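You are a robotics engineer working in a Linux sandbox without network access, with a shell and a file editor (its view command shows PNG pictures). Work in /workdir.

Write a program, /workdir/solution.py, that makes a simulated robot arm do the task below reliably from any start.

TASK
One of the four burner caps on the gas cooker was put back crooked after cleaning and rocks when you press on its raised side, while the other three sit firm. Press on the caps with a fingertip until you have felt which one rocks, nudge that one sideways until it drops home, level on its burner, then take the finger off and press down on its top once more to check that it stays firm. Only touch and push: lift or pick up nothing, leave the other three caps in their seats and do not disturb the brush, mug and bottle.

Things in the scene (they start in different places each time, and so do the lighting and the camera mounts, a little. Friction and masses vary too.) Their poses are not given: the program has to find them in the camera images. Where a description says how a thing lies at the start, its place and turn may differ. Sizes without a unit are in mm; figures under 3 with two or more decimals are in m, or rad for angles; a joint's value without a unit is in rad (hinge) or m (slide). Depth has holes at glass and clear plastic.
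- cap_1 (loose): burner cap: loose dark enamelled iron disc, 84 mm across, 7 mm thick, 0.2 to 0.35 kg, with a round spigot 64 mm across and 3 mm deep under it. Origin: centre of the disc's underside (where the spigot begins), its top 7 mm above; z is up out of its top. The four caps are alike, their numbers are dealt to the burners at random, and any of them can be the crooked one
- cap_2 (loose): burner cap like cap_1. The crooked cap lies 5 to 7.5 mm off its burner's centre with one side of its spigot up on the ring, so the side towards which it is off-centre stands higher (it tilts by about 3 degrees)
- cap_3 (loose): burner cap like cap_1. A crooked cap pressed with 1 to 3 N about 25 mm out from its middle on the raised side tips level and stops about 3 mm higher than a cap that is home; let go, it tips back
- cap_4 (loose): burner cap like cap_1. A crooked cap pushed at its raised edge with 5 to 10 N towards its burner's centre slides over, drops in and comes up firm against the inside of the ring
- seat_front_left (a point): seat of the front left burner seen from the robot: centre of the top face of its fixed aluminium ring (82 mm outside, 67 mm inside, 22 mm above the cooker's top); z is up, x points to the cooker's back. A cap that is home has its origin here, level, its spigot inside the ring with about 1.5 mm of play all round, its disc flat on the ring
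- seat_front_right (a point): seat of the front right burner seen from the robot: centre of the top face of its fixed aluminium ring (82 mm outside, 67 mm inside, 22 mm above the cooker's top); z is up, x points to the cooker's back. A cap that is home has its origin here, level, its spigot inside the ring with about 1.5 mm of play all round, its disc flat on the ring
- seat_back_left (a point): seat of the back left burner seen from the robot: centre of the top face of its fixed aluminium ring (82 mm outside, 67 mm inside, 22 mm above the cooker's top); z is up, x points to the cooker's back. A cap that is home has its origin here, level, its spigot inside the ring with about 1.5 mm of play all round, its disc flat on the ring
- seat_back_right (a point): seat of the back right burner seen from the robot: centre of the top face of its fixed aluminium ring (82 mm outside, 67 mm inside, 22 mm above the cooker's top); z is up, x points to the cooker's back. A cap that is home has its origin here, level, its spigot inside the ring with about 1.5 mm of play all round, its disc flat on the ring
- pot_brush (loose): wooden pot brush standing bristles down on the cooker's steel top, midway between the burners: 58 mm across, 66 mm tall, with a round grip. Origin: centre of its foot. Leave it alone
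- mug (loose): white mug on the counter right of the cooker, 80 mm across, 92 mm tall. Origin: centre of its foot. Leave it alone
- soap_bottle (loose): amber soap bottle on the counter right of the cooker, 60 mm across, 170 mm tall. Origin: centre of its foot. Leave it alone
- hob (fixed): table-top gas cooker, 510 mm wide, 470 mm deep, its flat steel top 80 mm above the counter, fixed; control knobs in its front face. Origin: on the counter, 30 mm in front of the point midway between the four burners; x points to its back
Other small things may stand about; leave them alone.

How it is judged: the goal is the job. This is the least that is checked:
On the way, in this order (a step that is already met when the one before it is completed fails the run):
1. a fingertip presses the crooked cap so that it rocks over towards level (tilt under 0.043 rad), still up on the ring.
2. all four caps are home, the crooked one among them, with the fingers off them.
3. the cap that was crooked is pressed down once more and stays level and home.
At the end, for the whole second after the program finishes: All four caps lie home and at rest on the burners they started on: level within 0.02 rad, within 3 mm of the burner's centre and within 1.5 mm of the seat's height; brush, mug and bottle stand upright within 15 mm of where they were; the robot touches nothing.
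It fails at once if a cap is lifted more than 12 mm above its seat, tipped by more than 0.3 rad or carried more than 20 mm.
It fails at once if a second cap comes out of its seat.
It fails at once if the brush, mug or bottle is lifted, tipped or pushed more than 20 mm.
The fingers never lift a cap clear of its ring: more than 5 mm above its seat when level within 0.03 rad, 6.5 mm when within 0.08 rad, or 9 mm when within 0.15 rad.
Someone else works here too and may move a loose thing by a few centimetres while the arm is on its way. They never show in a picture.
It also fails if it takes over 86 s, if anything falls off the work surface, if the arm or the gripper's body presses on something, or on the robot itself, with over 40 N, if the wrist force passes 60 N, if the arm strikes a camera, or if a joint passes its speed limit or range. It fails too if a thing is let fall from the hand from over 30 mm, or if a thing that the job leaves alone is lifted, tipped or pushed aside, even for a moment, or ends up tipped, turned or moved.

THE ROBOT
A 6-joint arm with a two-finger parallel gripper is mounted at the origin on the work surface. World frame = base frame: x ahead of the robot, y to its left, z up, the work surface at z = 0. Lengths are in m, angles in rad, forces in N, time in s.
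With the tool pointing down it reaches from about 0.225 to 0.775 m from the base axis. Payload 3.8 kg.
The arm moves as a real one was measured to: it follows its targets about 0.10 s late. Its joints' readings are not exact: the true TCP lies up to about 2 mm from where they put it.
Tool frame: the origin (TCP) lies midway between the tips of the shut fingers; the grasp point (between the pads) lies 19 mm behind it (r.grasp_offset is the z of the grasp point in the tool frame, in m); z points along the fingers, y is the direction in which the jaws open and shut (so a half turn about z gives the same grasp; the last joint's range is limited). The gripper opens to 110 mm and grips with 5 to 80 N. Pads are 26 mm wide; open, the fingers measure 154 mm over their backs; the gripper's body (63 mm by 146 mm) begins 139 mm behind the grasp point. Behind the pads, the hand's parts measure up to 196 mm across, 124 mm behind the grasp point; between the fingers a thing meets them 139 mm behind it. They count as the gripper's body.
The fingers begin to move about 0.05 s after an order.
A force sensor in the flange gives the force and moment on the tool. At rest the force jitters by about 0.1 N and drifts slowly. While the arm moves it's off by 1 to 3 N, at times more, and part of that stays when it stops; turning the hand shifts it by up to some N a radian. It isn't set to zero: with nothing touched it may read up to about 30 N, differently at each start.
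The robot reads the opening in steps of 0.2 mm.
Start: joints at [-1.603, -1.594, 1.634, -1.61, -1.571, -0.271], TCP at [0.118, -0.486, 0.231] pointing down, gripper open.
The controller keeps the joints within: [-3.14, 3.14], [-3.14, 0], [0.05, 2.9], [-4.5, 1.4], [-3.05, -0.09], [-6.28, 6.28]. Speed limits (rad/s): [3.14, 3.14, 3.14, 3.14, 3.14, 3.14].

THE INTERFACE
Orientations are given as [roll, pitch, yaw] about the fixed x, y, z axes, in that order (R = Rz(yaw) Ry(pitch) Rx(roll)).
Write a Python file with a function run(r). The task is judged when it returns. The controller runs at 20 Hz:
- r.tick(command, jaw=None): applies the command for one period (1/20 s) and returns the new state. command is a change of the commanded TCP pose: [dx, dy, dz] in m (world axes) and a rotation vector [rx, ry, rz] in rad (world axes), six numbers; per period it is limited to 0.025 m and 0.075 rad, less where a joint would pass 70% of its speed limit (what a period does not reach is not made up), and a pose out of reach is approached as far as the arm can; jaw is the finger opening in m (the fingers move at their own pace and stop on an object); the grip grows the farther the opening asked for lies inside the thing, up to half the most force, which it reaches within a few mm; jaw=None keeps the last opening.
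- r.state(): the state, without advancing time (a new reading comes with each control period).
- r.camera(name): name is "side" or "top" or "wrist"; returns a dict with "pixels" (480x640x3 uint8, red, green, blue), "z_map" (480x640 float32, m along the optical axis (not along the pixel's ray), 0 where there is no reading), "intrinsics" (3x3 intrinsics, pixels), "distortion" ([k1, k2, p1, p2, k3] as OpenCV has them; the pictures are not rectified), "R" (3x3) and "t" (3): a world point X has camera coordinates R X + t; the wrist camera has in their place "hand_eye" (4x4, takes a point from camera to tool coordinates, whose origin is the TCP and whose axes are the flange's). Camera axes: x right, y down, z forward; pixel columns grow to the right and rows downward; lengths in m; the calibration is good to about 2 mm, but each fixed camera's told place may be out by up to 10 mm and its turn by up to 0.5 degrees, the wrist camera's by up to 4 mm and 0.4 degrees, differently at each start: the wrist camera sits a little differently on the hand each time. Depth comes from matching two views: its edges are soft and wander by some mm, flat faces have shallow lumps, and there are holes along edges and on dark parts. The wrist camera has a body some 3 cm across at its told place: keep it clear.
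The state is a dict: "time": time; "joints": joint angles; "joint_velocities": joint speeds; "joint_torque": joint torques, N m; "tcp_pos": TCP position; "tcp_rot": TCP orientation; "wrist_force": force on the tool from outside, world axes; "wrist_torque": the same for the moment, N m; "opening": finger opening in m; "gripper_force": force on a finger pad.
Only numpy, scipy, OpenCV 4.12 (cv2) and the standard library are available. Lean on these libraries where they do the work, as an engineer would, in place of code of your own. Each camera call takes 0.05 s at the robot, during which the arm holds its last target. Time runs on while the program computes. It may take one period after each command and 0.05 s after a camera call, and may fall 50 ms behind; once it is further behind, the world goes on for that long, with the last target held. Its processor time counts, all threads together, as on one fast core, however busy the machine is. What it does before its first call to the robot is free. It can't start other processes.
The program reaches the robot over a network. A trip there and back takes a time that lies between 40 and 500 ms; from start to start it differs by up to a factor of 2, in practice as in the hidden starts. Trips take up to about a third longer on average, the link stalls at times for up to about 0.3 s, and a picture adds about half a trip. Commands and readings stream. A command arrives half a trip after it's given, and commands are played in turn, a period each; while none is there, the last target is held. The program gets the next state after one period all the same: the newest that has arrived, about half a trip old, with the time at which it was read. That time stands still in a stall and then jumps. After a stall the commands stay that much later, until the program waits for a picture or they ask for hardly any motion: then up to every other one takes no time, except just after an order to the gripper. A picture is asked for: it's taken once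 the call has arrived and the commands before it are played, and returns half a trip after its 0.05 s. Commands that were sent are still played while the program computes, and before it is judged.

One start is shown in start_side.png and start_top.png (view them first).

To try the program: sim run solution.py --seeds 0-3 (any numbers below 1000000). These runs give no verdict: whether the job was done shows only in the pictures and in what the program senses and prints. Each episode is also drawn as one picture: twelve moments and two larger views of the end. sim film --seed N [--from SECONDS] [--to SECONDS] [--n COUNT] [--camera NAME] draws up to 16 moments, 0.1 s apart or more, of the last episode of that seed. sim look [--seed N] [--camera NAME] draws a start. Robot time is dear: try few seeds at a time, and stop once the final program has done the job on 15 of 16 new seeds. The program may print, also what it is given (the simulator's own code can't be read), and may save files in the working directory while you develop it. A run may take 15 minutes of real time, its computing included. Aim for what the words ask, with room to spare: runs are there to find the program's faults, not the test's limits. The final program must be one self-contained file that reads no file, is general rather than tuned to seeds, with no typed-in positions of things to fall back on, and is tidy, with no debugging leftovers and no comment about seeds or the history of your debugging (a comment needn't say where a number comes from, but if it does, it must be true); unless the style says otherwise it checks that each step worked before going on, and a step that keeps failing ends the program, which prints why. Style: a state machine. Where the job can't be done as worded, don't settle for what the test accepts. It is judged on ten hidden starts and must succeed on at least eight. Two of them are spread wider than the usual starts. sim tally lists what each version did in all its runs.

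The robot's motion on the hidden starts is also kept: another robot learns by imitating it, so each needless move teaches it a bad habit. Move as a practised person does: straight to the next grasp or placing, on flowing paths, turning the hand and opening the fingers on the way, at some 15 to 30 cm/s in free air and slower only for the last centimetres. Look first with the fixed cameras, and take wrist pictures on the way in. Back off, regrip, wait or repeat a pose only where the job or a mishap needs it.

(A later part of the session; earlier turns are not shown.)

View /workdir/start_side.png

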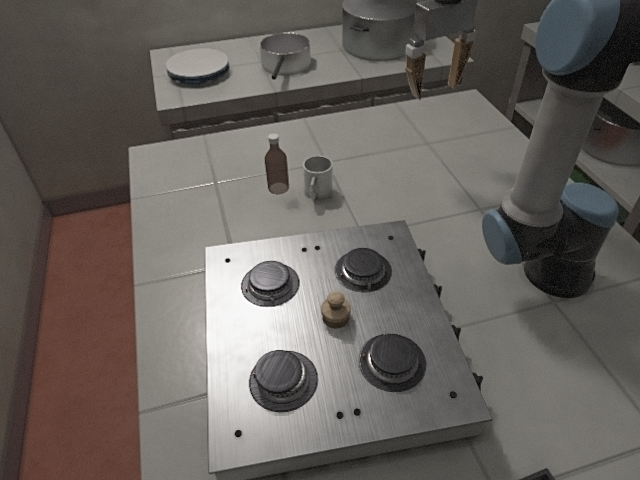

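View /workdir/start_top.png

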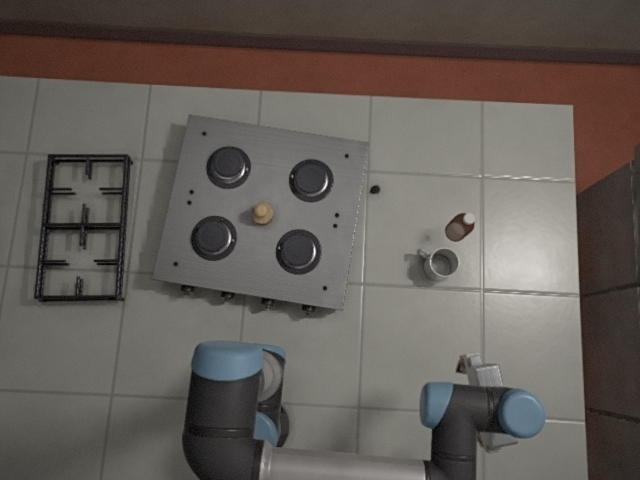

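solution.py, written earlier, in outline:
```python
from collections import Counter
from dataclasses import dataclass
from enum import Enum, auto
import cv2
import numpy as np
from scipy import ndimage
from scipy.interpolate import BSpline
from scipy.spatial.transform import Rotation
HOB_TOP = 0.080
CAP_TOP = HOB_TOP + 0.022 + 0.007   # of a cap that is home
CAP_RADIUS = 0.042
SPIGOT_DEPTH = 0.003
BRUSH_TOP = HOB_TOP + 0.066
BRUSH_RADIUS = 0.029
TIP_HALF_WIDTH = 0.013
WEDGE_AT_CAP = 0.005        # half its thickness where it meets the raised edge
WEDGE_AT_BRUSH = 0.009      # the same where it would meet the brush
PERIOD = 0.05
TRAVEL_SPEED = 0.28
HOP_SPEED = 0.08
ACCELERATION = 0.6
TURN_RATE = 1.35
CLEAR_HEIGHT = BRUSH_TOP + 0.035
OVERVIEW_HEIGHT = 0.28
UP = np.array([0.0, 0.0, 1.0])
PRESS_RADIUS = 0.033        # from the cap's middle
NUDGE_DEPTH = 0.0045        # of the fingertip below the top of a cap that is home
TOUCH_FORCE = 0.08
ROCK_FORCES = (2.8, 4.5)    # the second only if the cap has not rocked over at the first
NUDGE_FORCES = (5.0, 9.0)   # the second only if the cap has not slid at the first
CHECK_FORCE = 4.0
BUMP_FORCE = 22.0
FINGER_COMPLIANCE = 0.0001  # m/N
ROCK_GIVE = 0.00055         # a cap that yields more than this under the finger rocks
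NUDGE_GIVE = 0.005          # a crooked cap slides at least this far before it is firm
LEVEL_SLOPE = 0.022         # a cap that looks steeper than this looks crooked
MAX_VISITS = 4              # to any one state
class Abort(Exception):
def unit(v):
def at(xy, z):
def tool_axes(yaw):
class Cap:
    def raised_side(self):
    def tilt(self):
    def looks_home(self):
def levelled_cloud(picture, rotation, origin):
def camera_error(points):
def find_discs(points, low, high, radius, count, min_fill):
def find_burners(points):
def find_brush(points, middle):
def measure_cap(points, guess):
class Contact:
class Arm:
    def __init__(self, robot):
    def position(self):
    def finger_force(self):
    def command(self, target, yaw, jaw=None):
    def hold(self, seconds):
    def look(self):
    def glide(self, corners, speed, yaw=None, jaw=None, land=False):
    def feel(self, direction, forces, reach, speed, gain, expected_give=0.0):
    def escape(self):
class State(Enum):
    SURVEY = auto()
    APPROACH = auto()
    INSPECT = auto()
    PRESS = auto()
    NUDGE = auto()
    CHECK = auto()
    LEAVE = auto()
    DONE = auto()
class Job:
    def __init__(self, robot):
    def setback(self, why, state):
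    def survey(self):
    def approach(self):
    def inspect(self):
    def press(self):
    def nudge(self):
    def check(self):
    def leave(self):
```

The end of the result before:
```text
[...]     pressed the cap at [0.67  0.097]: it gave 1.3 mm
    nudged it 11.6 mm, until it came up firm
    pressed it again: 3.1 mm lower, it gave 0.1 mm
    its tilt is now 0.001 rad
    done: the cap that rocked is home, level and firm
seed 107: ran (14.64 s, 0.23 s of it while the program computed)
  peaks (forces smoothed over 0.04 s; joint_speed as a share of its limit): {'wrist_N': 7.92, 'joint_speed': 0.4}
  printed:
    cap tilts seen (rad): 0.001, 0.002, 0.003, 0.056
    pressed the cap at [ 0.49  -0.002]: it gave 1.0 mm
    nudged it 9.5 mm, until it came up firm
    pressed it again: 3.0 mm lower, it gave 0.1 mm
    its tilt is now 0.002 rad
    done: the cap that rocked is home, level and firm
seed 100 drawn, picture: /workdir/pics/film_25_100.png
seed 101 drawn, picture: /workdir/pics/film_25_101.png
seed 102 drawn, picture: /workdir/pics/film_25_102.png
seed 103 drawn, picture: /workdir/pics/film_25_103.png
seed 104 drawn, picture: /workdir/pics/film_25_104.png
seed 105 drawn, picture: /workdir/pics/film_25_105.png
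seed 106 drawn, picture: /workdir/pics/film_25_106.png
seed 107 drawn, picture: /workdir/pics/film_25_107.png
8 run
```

```bash
cd /workdir; sim run solution.py --seeds 108-115; sim tally; python3 - <<'E'
import cv2,glob,numpy as np
for k,rng in enumerate((range(100,108),range(108,116))):
    rows=[]
    for s in rng:
        im=cv2.imread(glob.glob('/workdir/pics/film_*_%d.png'%s)[0])
        row=np.hstack([im[:225,:300],im[450:675,900:],cv2.resize(im[675:,:600],(300,225),interpolation=cv2.INTER_AREA)])
        cv2.putText(row,str(s),(5,215),0,.7,(0,255,255),2);rows.append(row)
    cv2.imwrite('/workdir/d/sheet%d.png'%k,np.vstack([np.hstack(rows[i:i+2]) for i in range(0,8,2)]))
E
```

View /workdir/d/sheet0.png

View /workdir/d/sheet1.png

```text
seed 108: ran (15.05 s, 0.3 s of it while the program computed)
  peaks (forces smoothed over 0.04 s; joint_speed as a share of its limit): {'wrist_N': 8.14, 'joint_speed': 0.19}
  printed:
    cap tilts seen (rad): 0.002, 0.002, 0.003, 0.063
    pressed the cap at [0.455 0.049]: it gave 1.0 mm
    nudged it 9.7 mm, until it came up firm
    pressed it again: 3.0 mm lower, it gave 0.1 mm
    its tilt is now 0.005 rad
    done: the cap that rocked is home, level and firm
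seed 109: ran (15.07 s, 0.22 s of it while the program computed)
  peaks (forces smoothed over 0.04 s; joint_speed as a share of its limit): {'wrist_N': 7.49, 'joint_speed': 0.34}
  printed:
    cap tilts seen (rad): 0.001, 0.003, 0.004, 0.054
    pressed the cap at [0.487 0.055]: it gave 1.2 mm
    nudged it 10.7 mm, until it came up firm
    pressed it again: 3.1 mm lower, it gave 0.0 mm
    its tilt is now 0.003 rad
    done: the cap that rocked is home, level and firm
seed 110: ran (14.92 s, 0.27 s of it while the program computed)
  peaks (forces smoothed over 0.04 s; joint_speed as a share of its limit): {'wrist_N': 6.36, 'joint_speed': 0.36}
  printed:
    cap tilts seen (rad): 0.003, 0.006, 0.007, 0.051
    pressed the cap at [ 0.463 -0.062]: it gave 0.8 mm
    nudged it 9.6 mm, until it came up firm
    pressed it again: 3.1 mm lower, it gave 0.1 mm
    its tilt is now 0.005 rad
    done: the cap that rocked is home, level and firm
seed 111: ran (15.17 s, 0.29 s of it while the program computed)
  peaks (forces smoothed over 0.04 s; joint_speed as a share of its limit): {'wrist_N': 7.1, 'joint_speed': 0.41}
  printed:
    cap tilts seen (rad): 0.003, 0.003, 0.005, 0.056
    pressed the cap at [ 0.651 -0.021]: it gave 1.1 mm
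    nudged it 9.7 mm, until it came up firm
    pressed it again: 3.0 mm lower, it gave 0.1 mm
    its tilt is now 0.003 rad
    done: the cap that rocked is home, level and firm
seed 112: ran (14.73 s, 0.27 s of it while the program computed)
  peaks (forces smoothed over 0.04 s; joint_speed as a share of its limit): {'wrist_N': 6.54, 'joint_speed': 0.21}
  printed:
    cap tilts seen (rad): 0.002, 0.003, 0.005, 0.053
    pressed the cap at [0.506 0.137]: it gave 1.1 mm
    nudged it 10.5 mm, until it came up firm
    pressed it again: 3.2 mm lower, it gave -0.0 mm
    its tilt is now 0.003 rad
    done: the cap that rocked is home, level and firm
seed 113: ran (14.98 s, 0.28 s of it while the program computed)
  peaks (forces smoothed over 0.04 s; joint_speed as a share of its limit): {'wrist_N': 7.37, 'joint_speed': 0.22}
  printed:
    cap tilts seen (rad): 0.002, 0.002, 0.004, 0.056
    pressed the cap at [0.609 0.146]: it gave 1.2 mm
    nudged it 9.1 mm, until it came up firm
    pressed it again: 3.2 mm lower, it gave -0.0 mm
    its tilt is now 0.004 rad
    done: the cap that rocked is home, level and firm
seed 114: ran (15.53 s, 0.28 s of it while the program computed)
  peaks (forces smoothed over 0.04 s; joint_speed as a share of its limit): {'wrist_N': 6.39, 'joint_speed': 0.21}
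  printed:
    cap tilts seen (rad): 0.002, 0.003, 0.005, 0.058
    pressed the cap at [0.67  0.149]: it gave 1.0 mm
    nudged it 10.1 mm, until it came up firm
    pressed it again: 3.0 mm lower, it gave 0.0 mm
    its tilt is now 0.005 rad
    done: the cap that rocked is home, level and firm
seed 115: ran (14.82 s, 0.32 s of it while the program computed)
  peaks (forces smoothed over 0.04 s; joint_speed as a share of its limit): {'wrist_N': 7.18, 'joint_speed': 0.25}
  printed:
    cap tilts seen (rad): 0.002, 0.003, 0.004, 0.058
    pressed the cap at [ 0.471 -0.098]: it gave 1.3 mm
    nudged it 10.7 mm, until it came up firm
    pressed it again: 3.1 mm lower, it gave 0.0 mm
    its tilt is now 0.001 rad
    done: the cap that rocked is home, level and firm
seed 108 drawn, picture: /workdir/pics/film_33_108.png
seed 109 drawn, picture: /workdir/pics/film_33_109.png
seed 110 drawn, picture: /workdir/pics/film_33_110.png
seed 111 drawn, picture: /workdir/pics/film_33_111.png
seed 112 drawn, picture: /workdir/pics/film_33_112.png
seed 113 drawn, picture: /workdir/pics/film_33_113.png
seed 114 drawn, picture: /workdir/pics/film_33_114.png
seed 115 drawn, picture: /workdir/pics/film_33_115.png
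8 run
version 1, probe0.py: 4 runs, on seeds 0-3; peak wrist force 0 N, highest fall 0 mm, largest shift of a thing to be left alone 0 mm
version 2, probe1.py: 3 runs, on seeds 1-3; peak wrist force 12 N, highest fall 0 mm, largest shift of a thing to be left alone 0 mm
version 3, dev.py: 3 runs, on seeds 0-2; peak wrist force 10 N, highest fall 0 mm, largest shift of a thing to be left alone 9 mm
version 4, dev.py: 5 runs, on seeds 0-1,3-5; peak wrist force 9 N, highest fall 0 mm, largest shift of a thing to be left alone 8 mm
version 5, devf.py: 2 runs, on seeds 2-3; peak wrist force 8 N, highest fall 0 mm, largest shift of a thing to be left alone 8 mm
version 6, solution.py as it stands: 16 runs, on seeds 100-115; peak wrist force 9 N, highest fall 0 mm, largest shift of a thing to be left alone 9 mm
```

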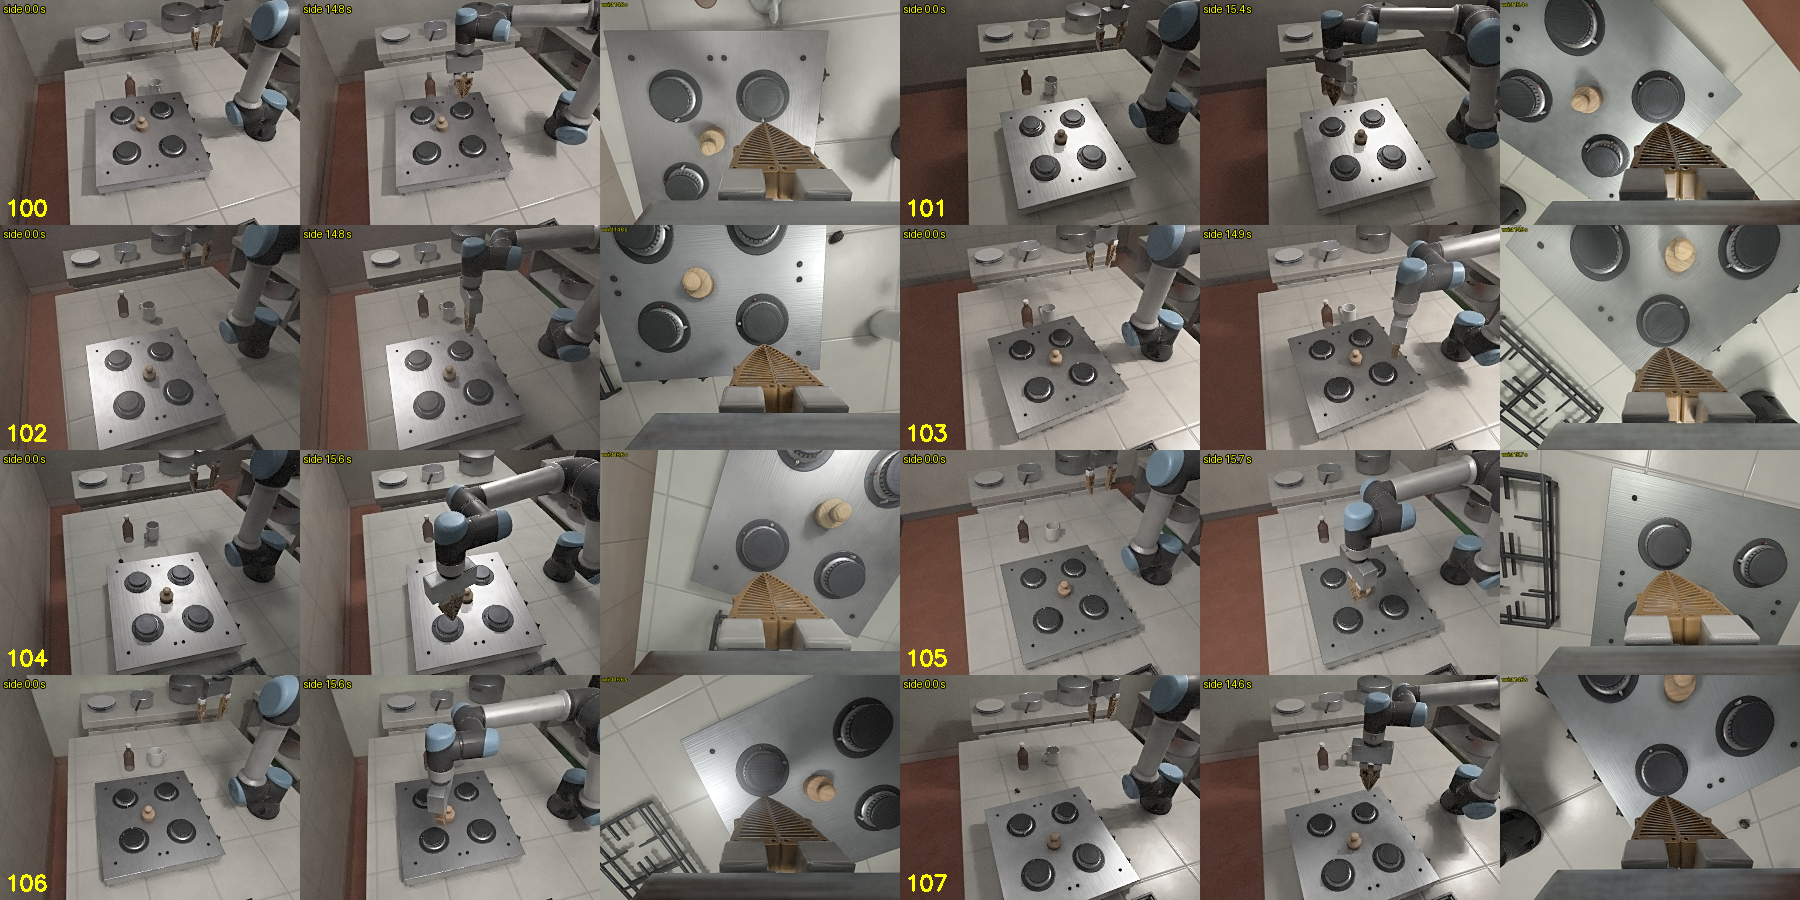

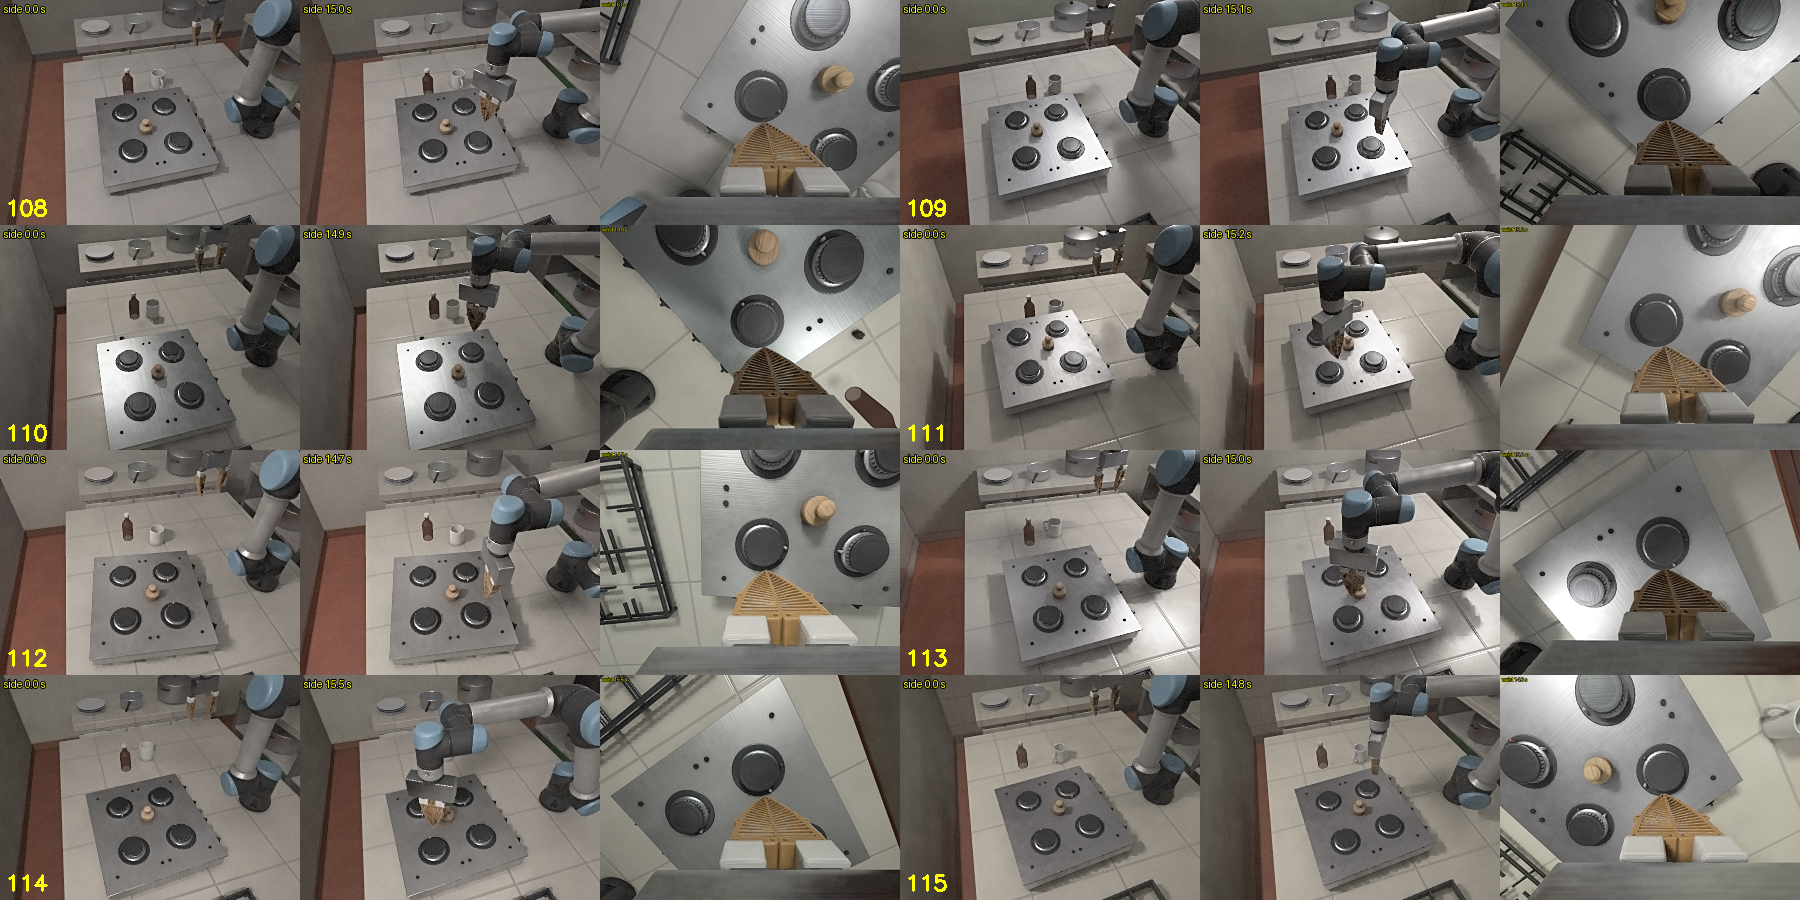

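```bash
cd /workdir; cat > off4.py <<'E'
import pickle,glob
from solution import *
def pts(c,s):
    T=Rotation.from_euler('xyz',s['tcp_rot']).as_matrix();e=c['hand_eye'];p=levelled_cloud(c,T@e[:3,:3],T@e[:3,3]+s['tcp_pos'])
    return p-T@camera_error((p-s['tcp_pos'])@T)
def brush(p,m):
    b=find_brush(p,m)
    if b is not None: return p[(np.linalg.norm(p[:,:2]-b,axis=1)<.025)&(abs(p[:,2]-BRUSH_TOP)<.004),:2].mean(0)
for f in sorted(glob.glob('d/r_*')):
    o=pickle.load(open(f,'rb'));A=pts(*o['pics'][2][1:]);Z=pts(*o['pics'][-1][1:]);out=[]
    for b in o['burners']:
        a,z=measure_cap(A,b),measure_cap(Z,b)
        if z is not None: out.append(('other' if a.looks_home else 'CROOKED')+' %.1f'%(np.linalg.norm(a.centre-z.centre)*1e3))
    a,z=brush(A,o['burners'].mean(0)),brush(Z,o['burners'].mean(0))
    far=max(np.linalg.norm(s['tcp_pos'][:2]-o['caps'][-1][0]) for t,q,s in o['log'] if s['gripper_force']>0)
    print(f,sorted(out),'brush',None if z is None else round(np.linalg.norm(a-z)*1e3,1),'| farthest touch from crooked cap centre %.0f mm'%(far*1e3))
E
python3 off4.py; for s in 105 113 114; do sim film --seed $s --from 7 --to 10 --n 4 --camera side; done
```

```text
d/r_2098163.pkl ['CROOKED 8.0', 'other 2.1'] brush None | farthest touch from crooked cap centre 48 mm
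d/r_269678.pkl ['CROOKED 5.0', 'other 1.8', 'other 1.9'] brush 1.0 | farthest touch from crooked cap centre 51 mm
d/r_414319.pkl ['CROOKED 5.1', 'other 1.2'] brush 1.1 | farthest touch from crooked cap centre 49 mm
d/r_69300.pkl ['CROOKED 8.0', 'other 1.3'] brush 4.4 | farthest touch from crooked cap centre 47 mm
d/r_844338.pkl ['CROOKED 6.5', 'other 1.7'] brush 2.1 | farthest touch from crooked cap centre 49 mm
d/r_928027.pkl ['CROOKED 7.9', 'other 2.1'] brush 5.6 | farthest touch from crooked cap centre 49 mm
picture: /workdir/pics/part_1_105.png
picture: /workdir/pics/part_2_113.png
picture: /workdir/pics/part_3_114.png
```

```bash
cd /workdir; cat > off5.py <<'E'
import cv2,glob,numpy as np
from scipy import ndimage as ni
fs=['pics/film_10_2.png','pics/film_12_0.png']+[glob.glob('pics/film_*_%d.png'%s)[0] for s in range(100,116)]
tiles=[]
for f in fs:
    im=cv2.imread(f);a,z=im[:225,:300],im[450:675,900:]
    w=ni.gaussian_filter(a[...,1].astype(float)-a[...,0],3)[110:165,125:175];y,x=np.unravel_index(w.argmax(),w.shape);y+=110;x+=125
    m=cv2.matchTemplate(*[cv2.resize(i,None,fx=8,fy=8,interpolation=cv2.INTER_CUBIC) for i in(z[y-11:y+13,x-11:x+11],a[y-8:y+10,x-8:x+8])],cv2.TM_CCOEFF_NORMED)
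    _,q,_,l=cv2.minMaxLoc(m);print(f,'shift px',(np.array(l)-24)/8,'match %.2f'%q)
    t=cv2.resize(np.hstack([i[y-20:y+20,x-20:x+20] for i in(a,z)]),None,fx=5,fy=5,interpolation=cv2.INTER_CUBIC);cv2.putText(t,f.split('_')[-1][:-4],(3,18),0,.6,(0,255,255),2);tiles.append(t)
cv2.imwrite('v.png',np.vstack([np.hstack(tiles[i:i+3]) for i in range(0,18,3)]))
cv2.imwrite('w.png',np.vstack([cv2.imread(f) for f in sorted(glob.glob('pics/part_*_1??.png'))]))
E
python3 off5.py
```

View /workdir/v.png

View /workdir/w.png

```text
pics/film_10_2.png shift px [0. 0.] match 1.00
pics/film_12_0.png shift px [-0.125  0.   ] match 0.95
pics/film_25_100.png shift px [0. 0.] match 1.00
pics/film_25_101.png shift px [0. 0.] match 1.00
pics/film_25_102.png shift px [0. 0.] match 1.00
pics/film_25_103.png shift px [-0.125  0.   ] match 0.97
pics/film_25_104.png shift px [-0.125  0.   ] match 0.54
pics/film_25_105.png shift px [-3. -3.] match 0.29
pics/film_25_106.png shift px [0.125 0.   ] match 0.82
pics/film_25_107.png shift px [-0.125  0.   ] match 0.76
pics/film_33_108.png shift px [0. 0.] match 0.99
pics/film_33_109.png shift px [0. 0.] match 1.00
pics/film_33_110.png shift px [0. 0.] match 1.00
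pics/film_33_111.png shift px [0.25 0.  ] match 0.62
pics/film_33_112.png shift px [0. 0.] match 0.99
pics/film_33_113.png shift px [0. 0.] match 0.28
pics/film_33_114.png shift px [-0.125  0.375] match 0.09
pics/film_33_115.png shift px [0. 0.] match 1.00
```

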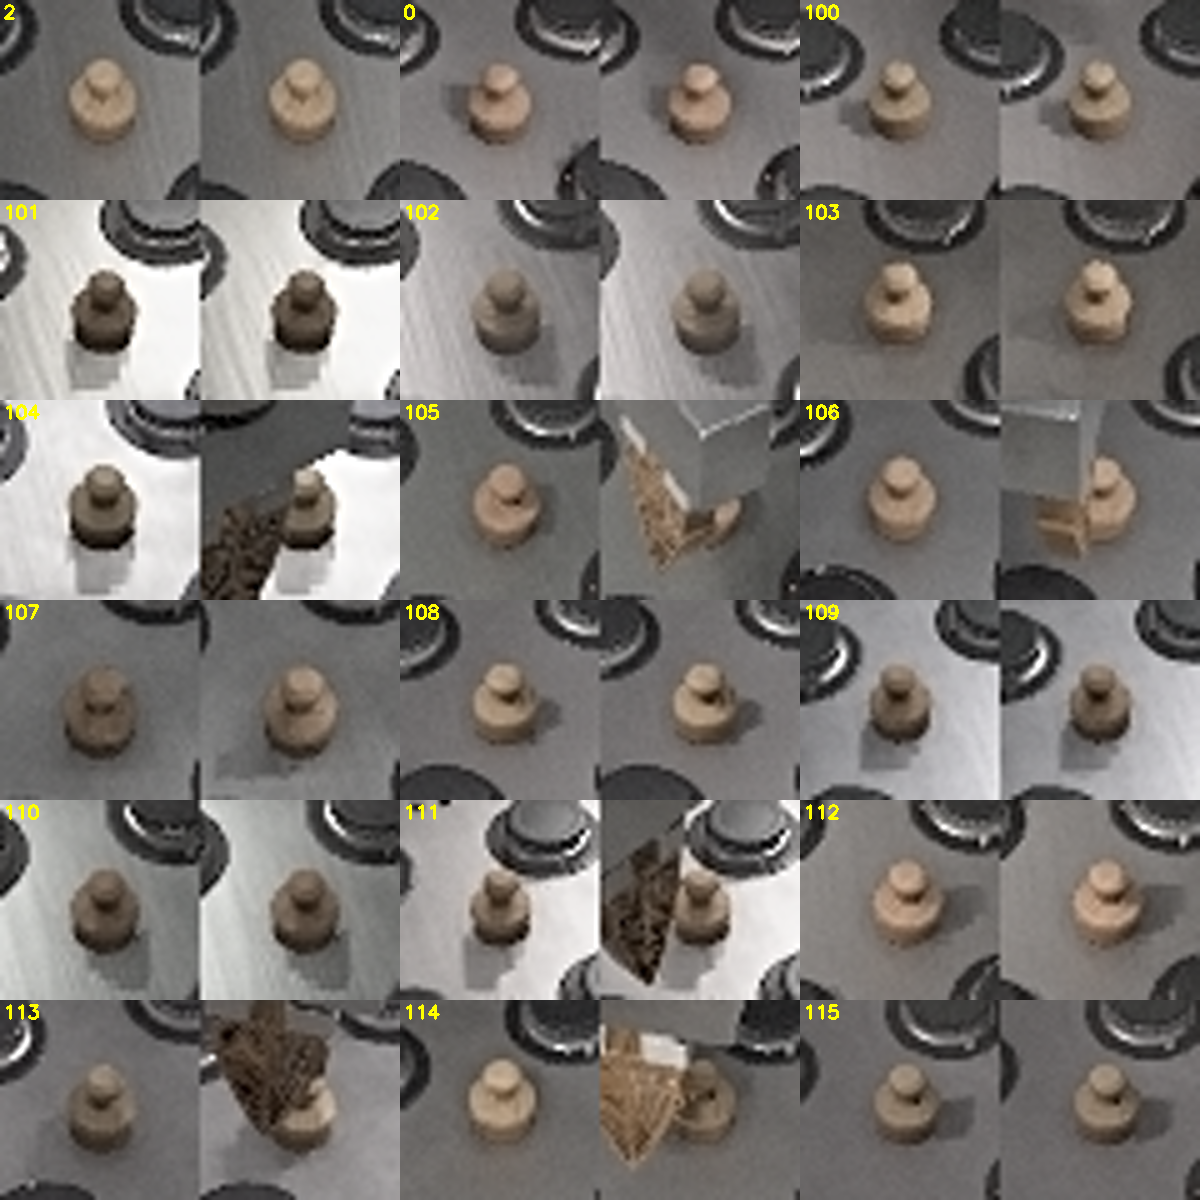

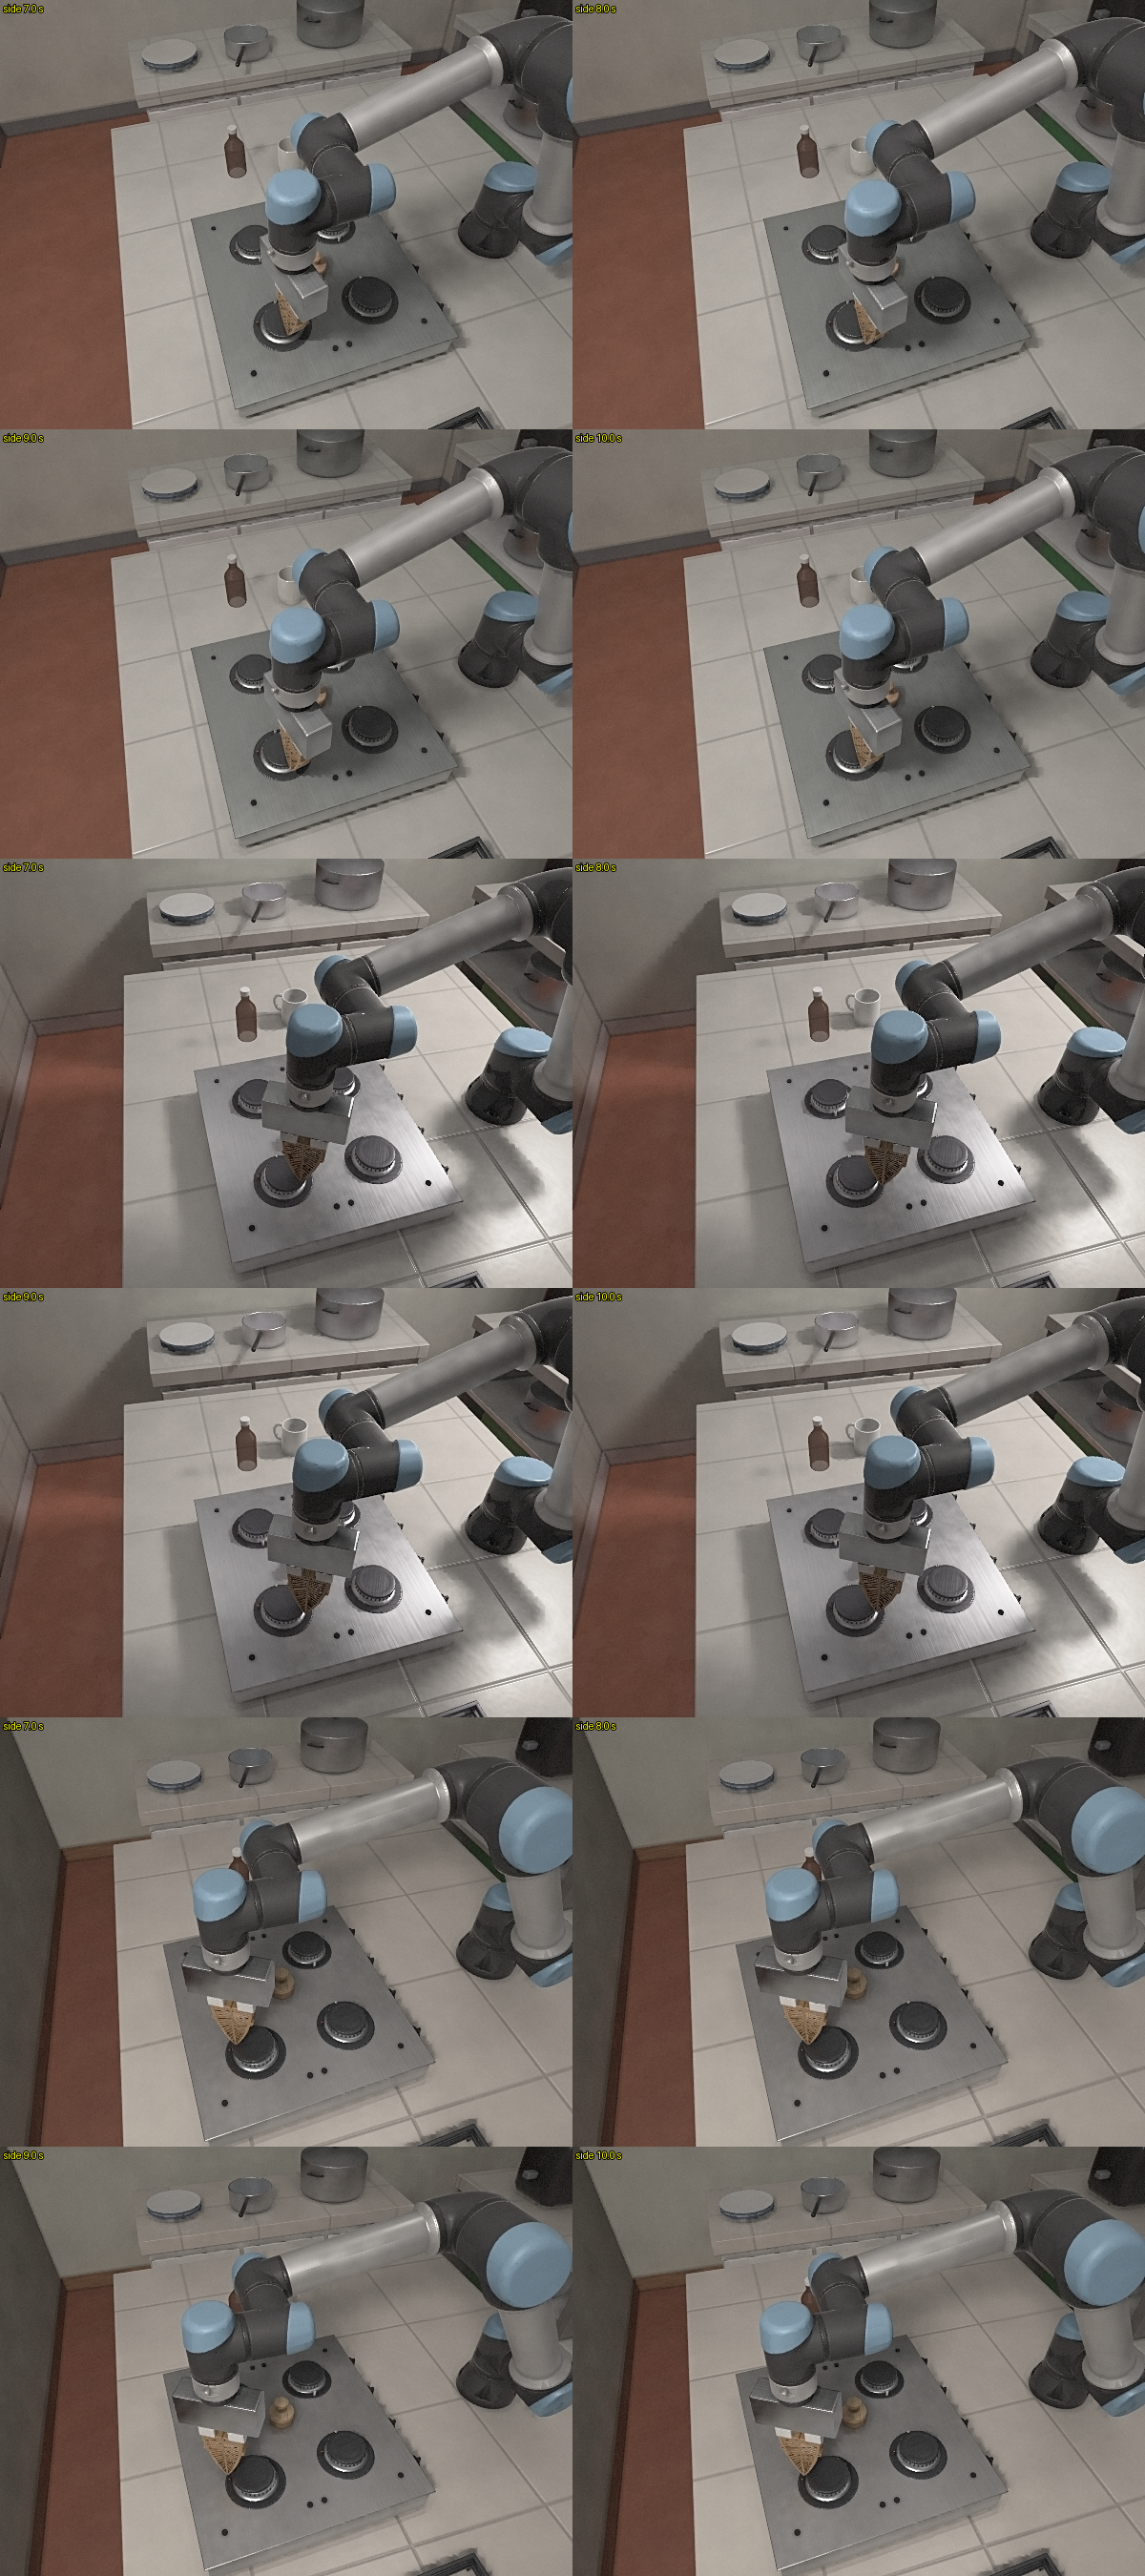

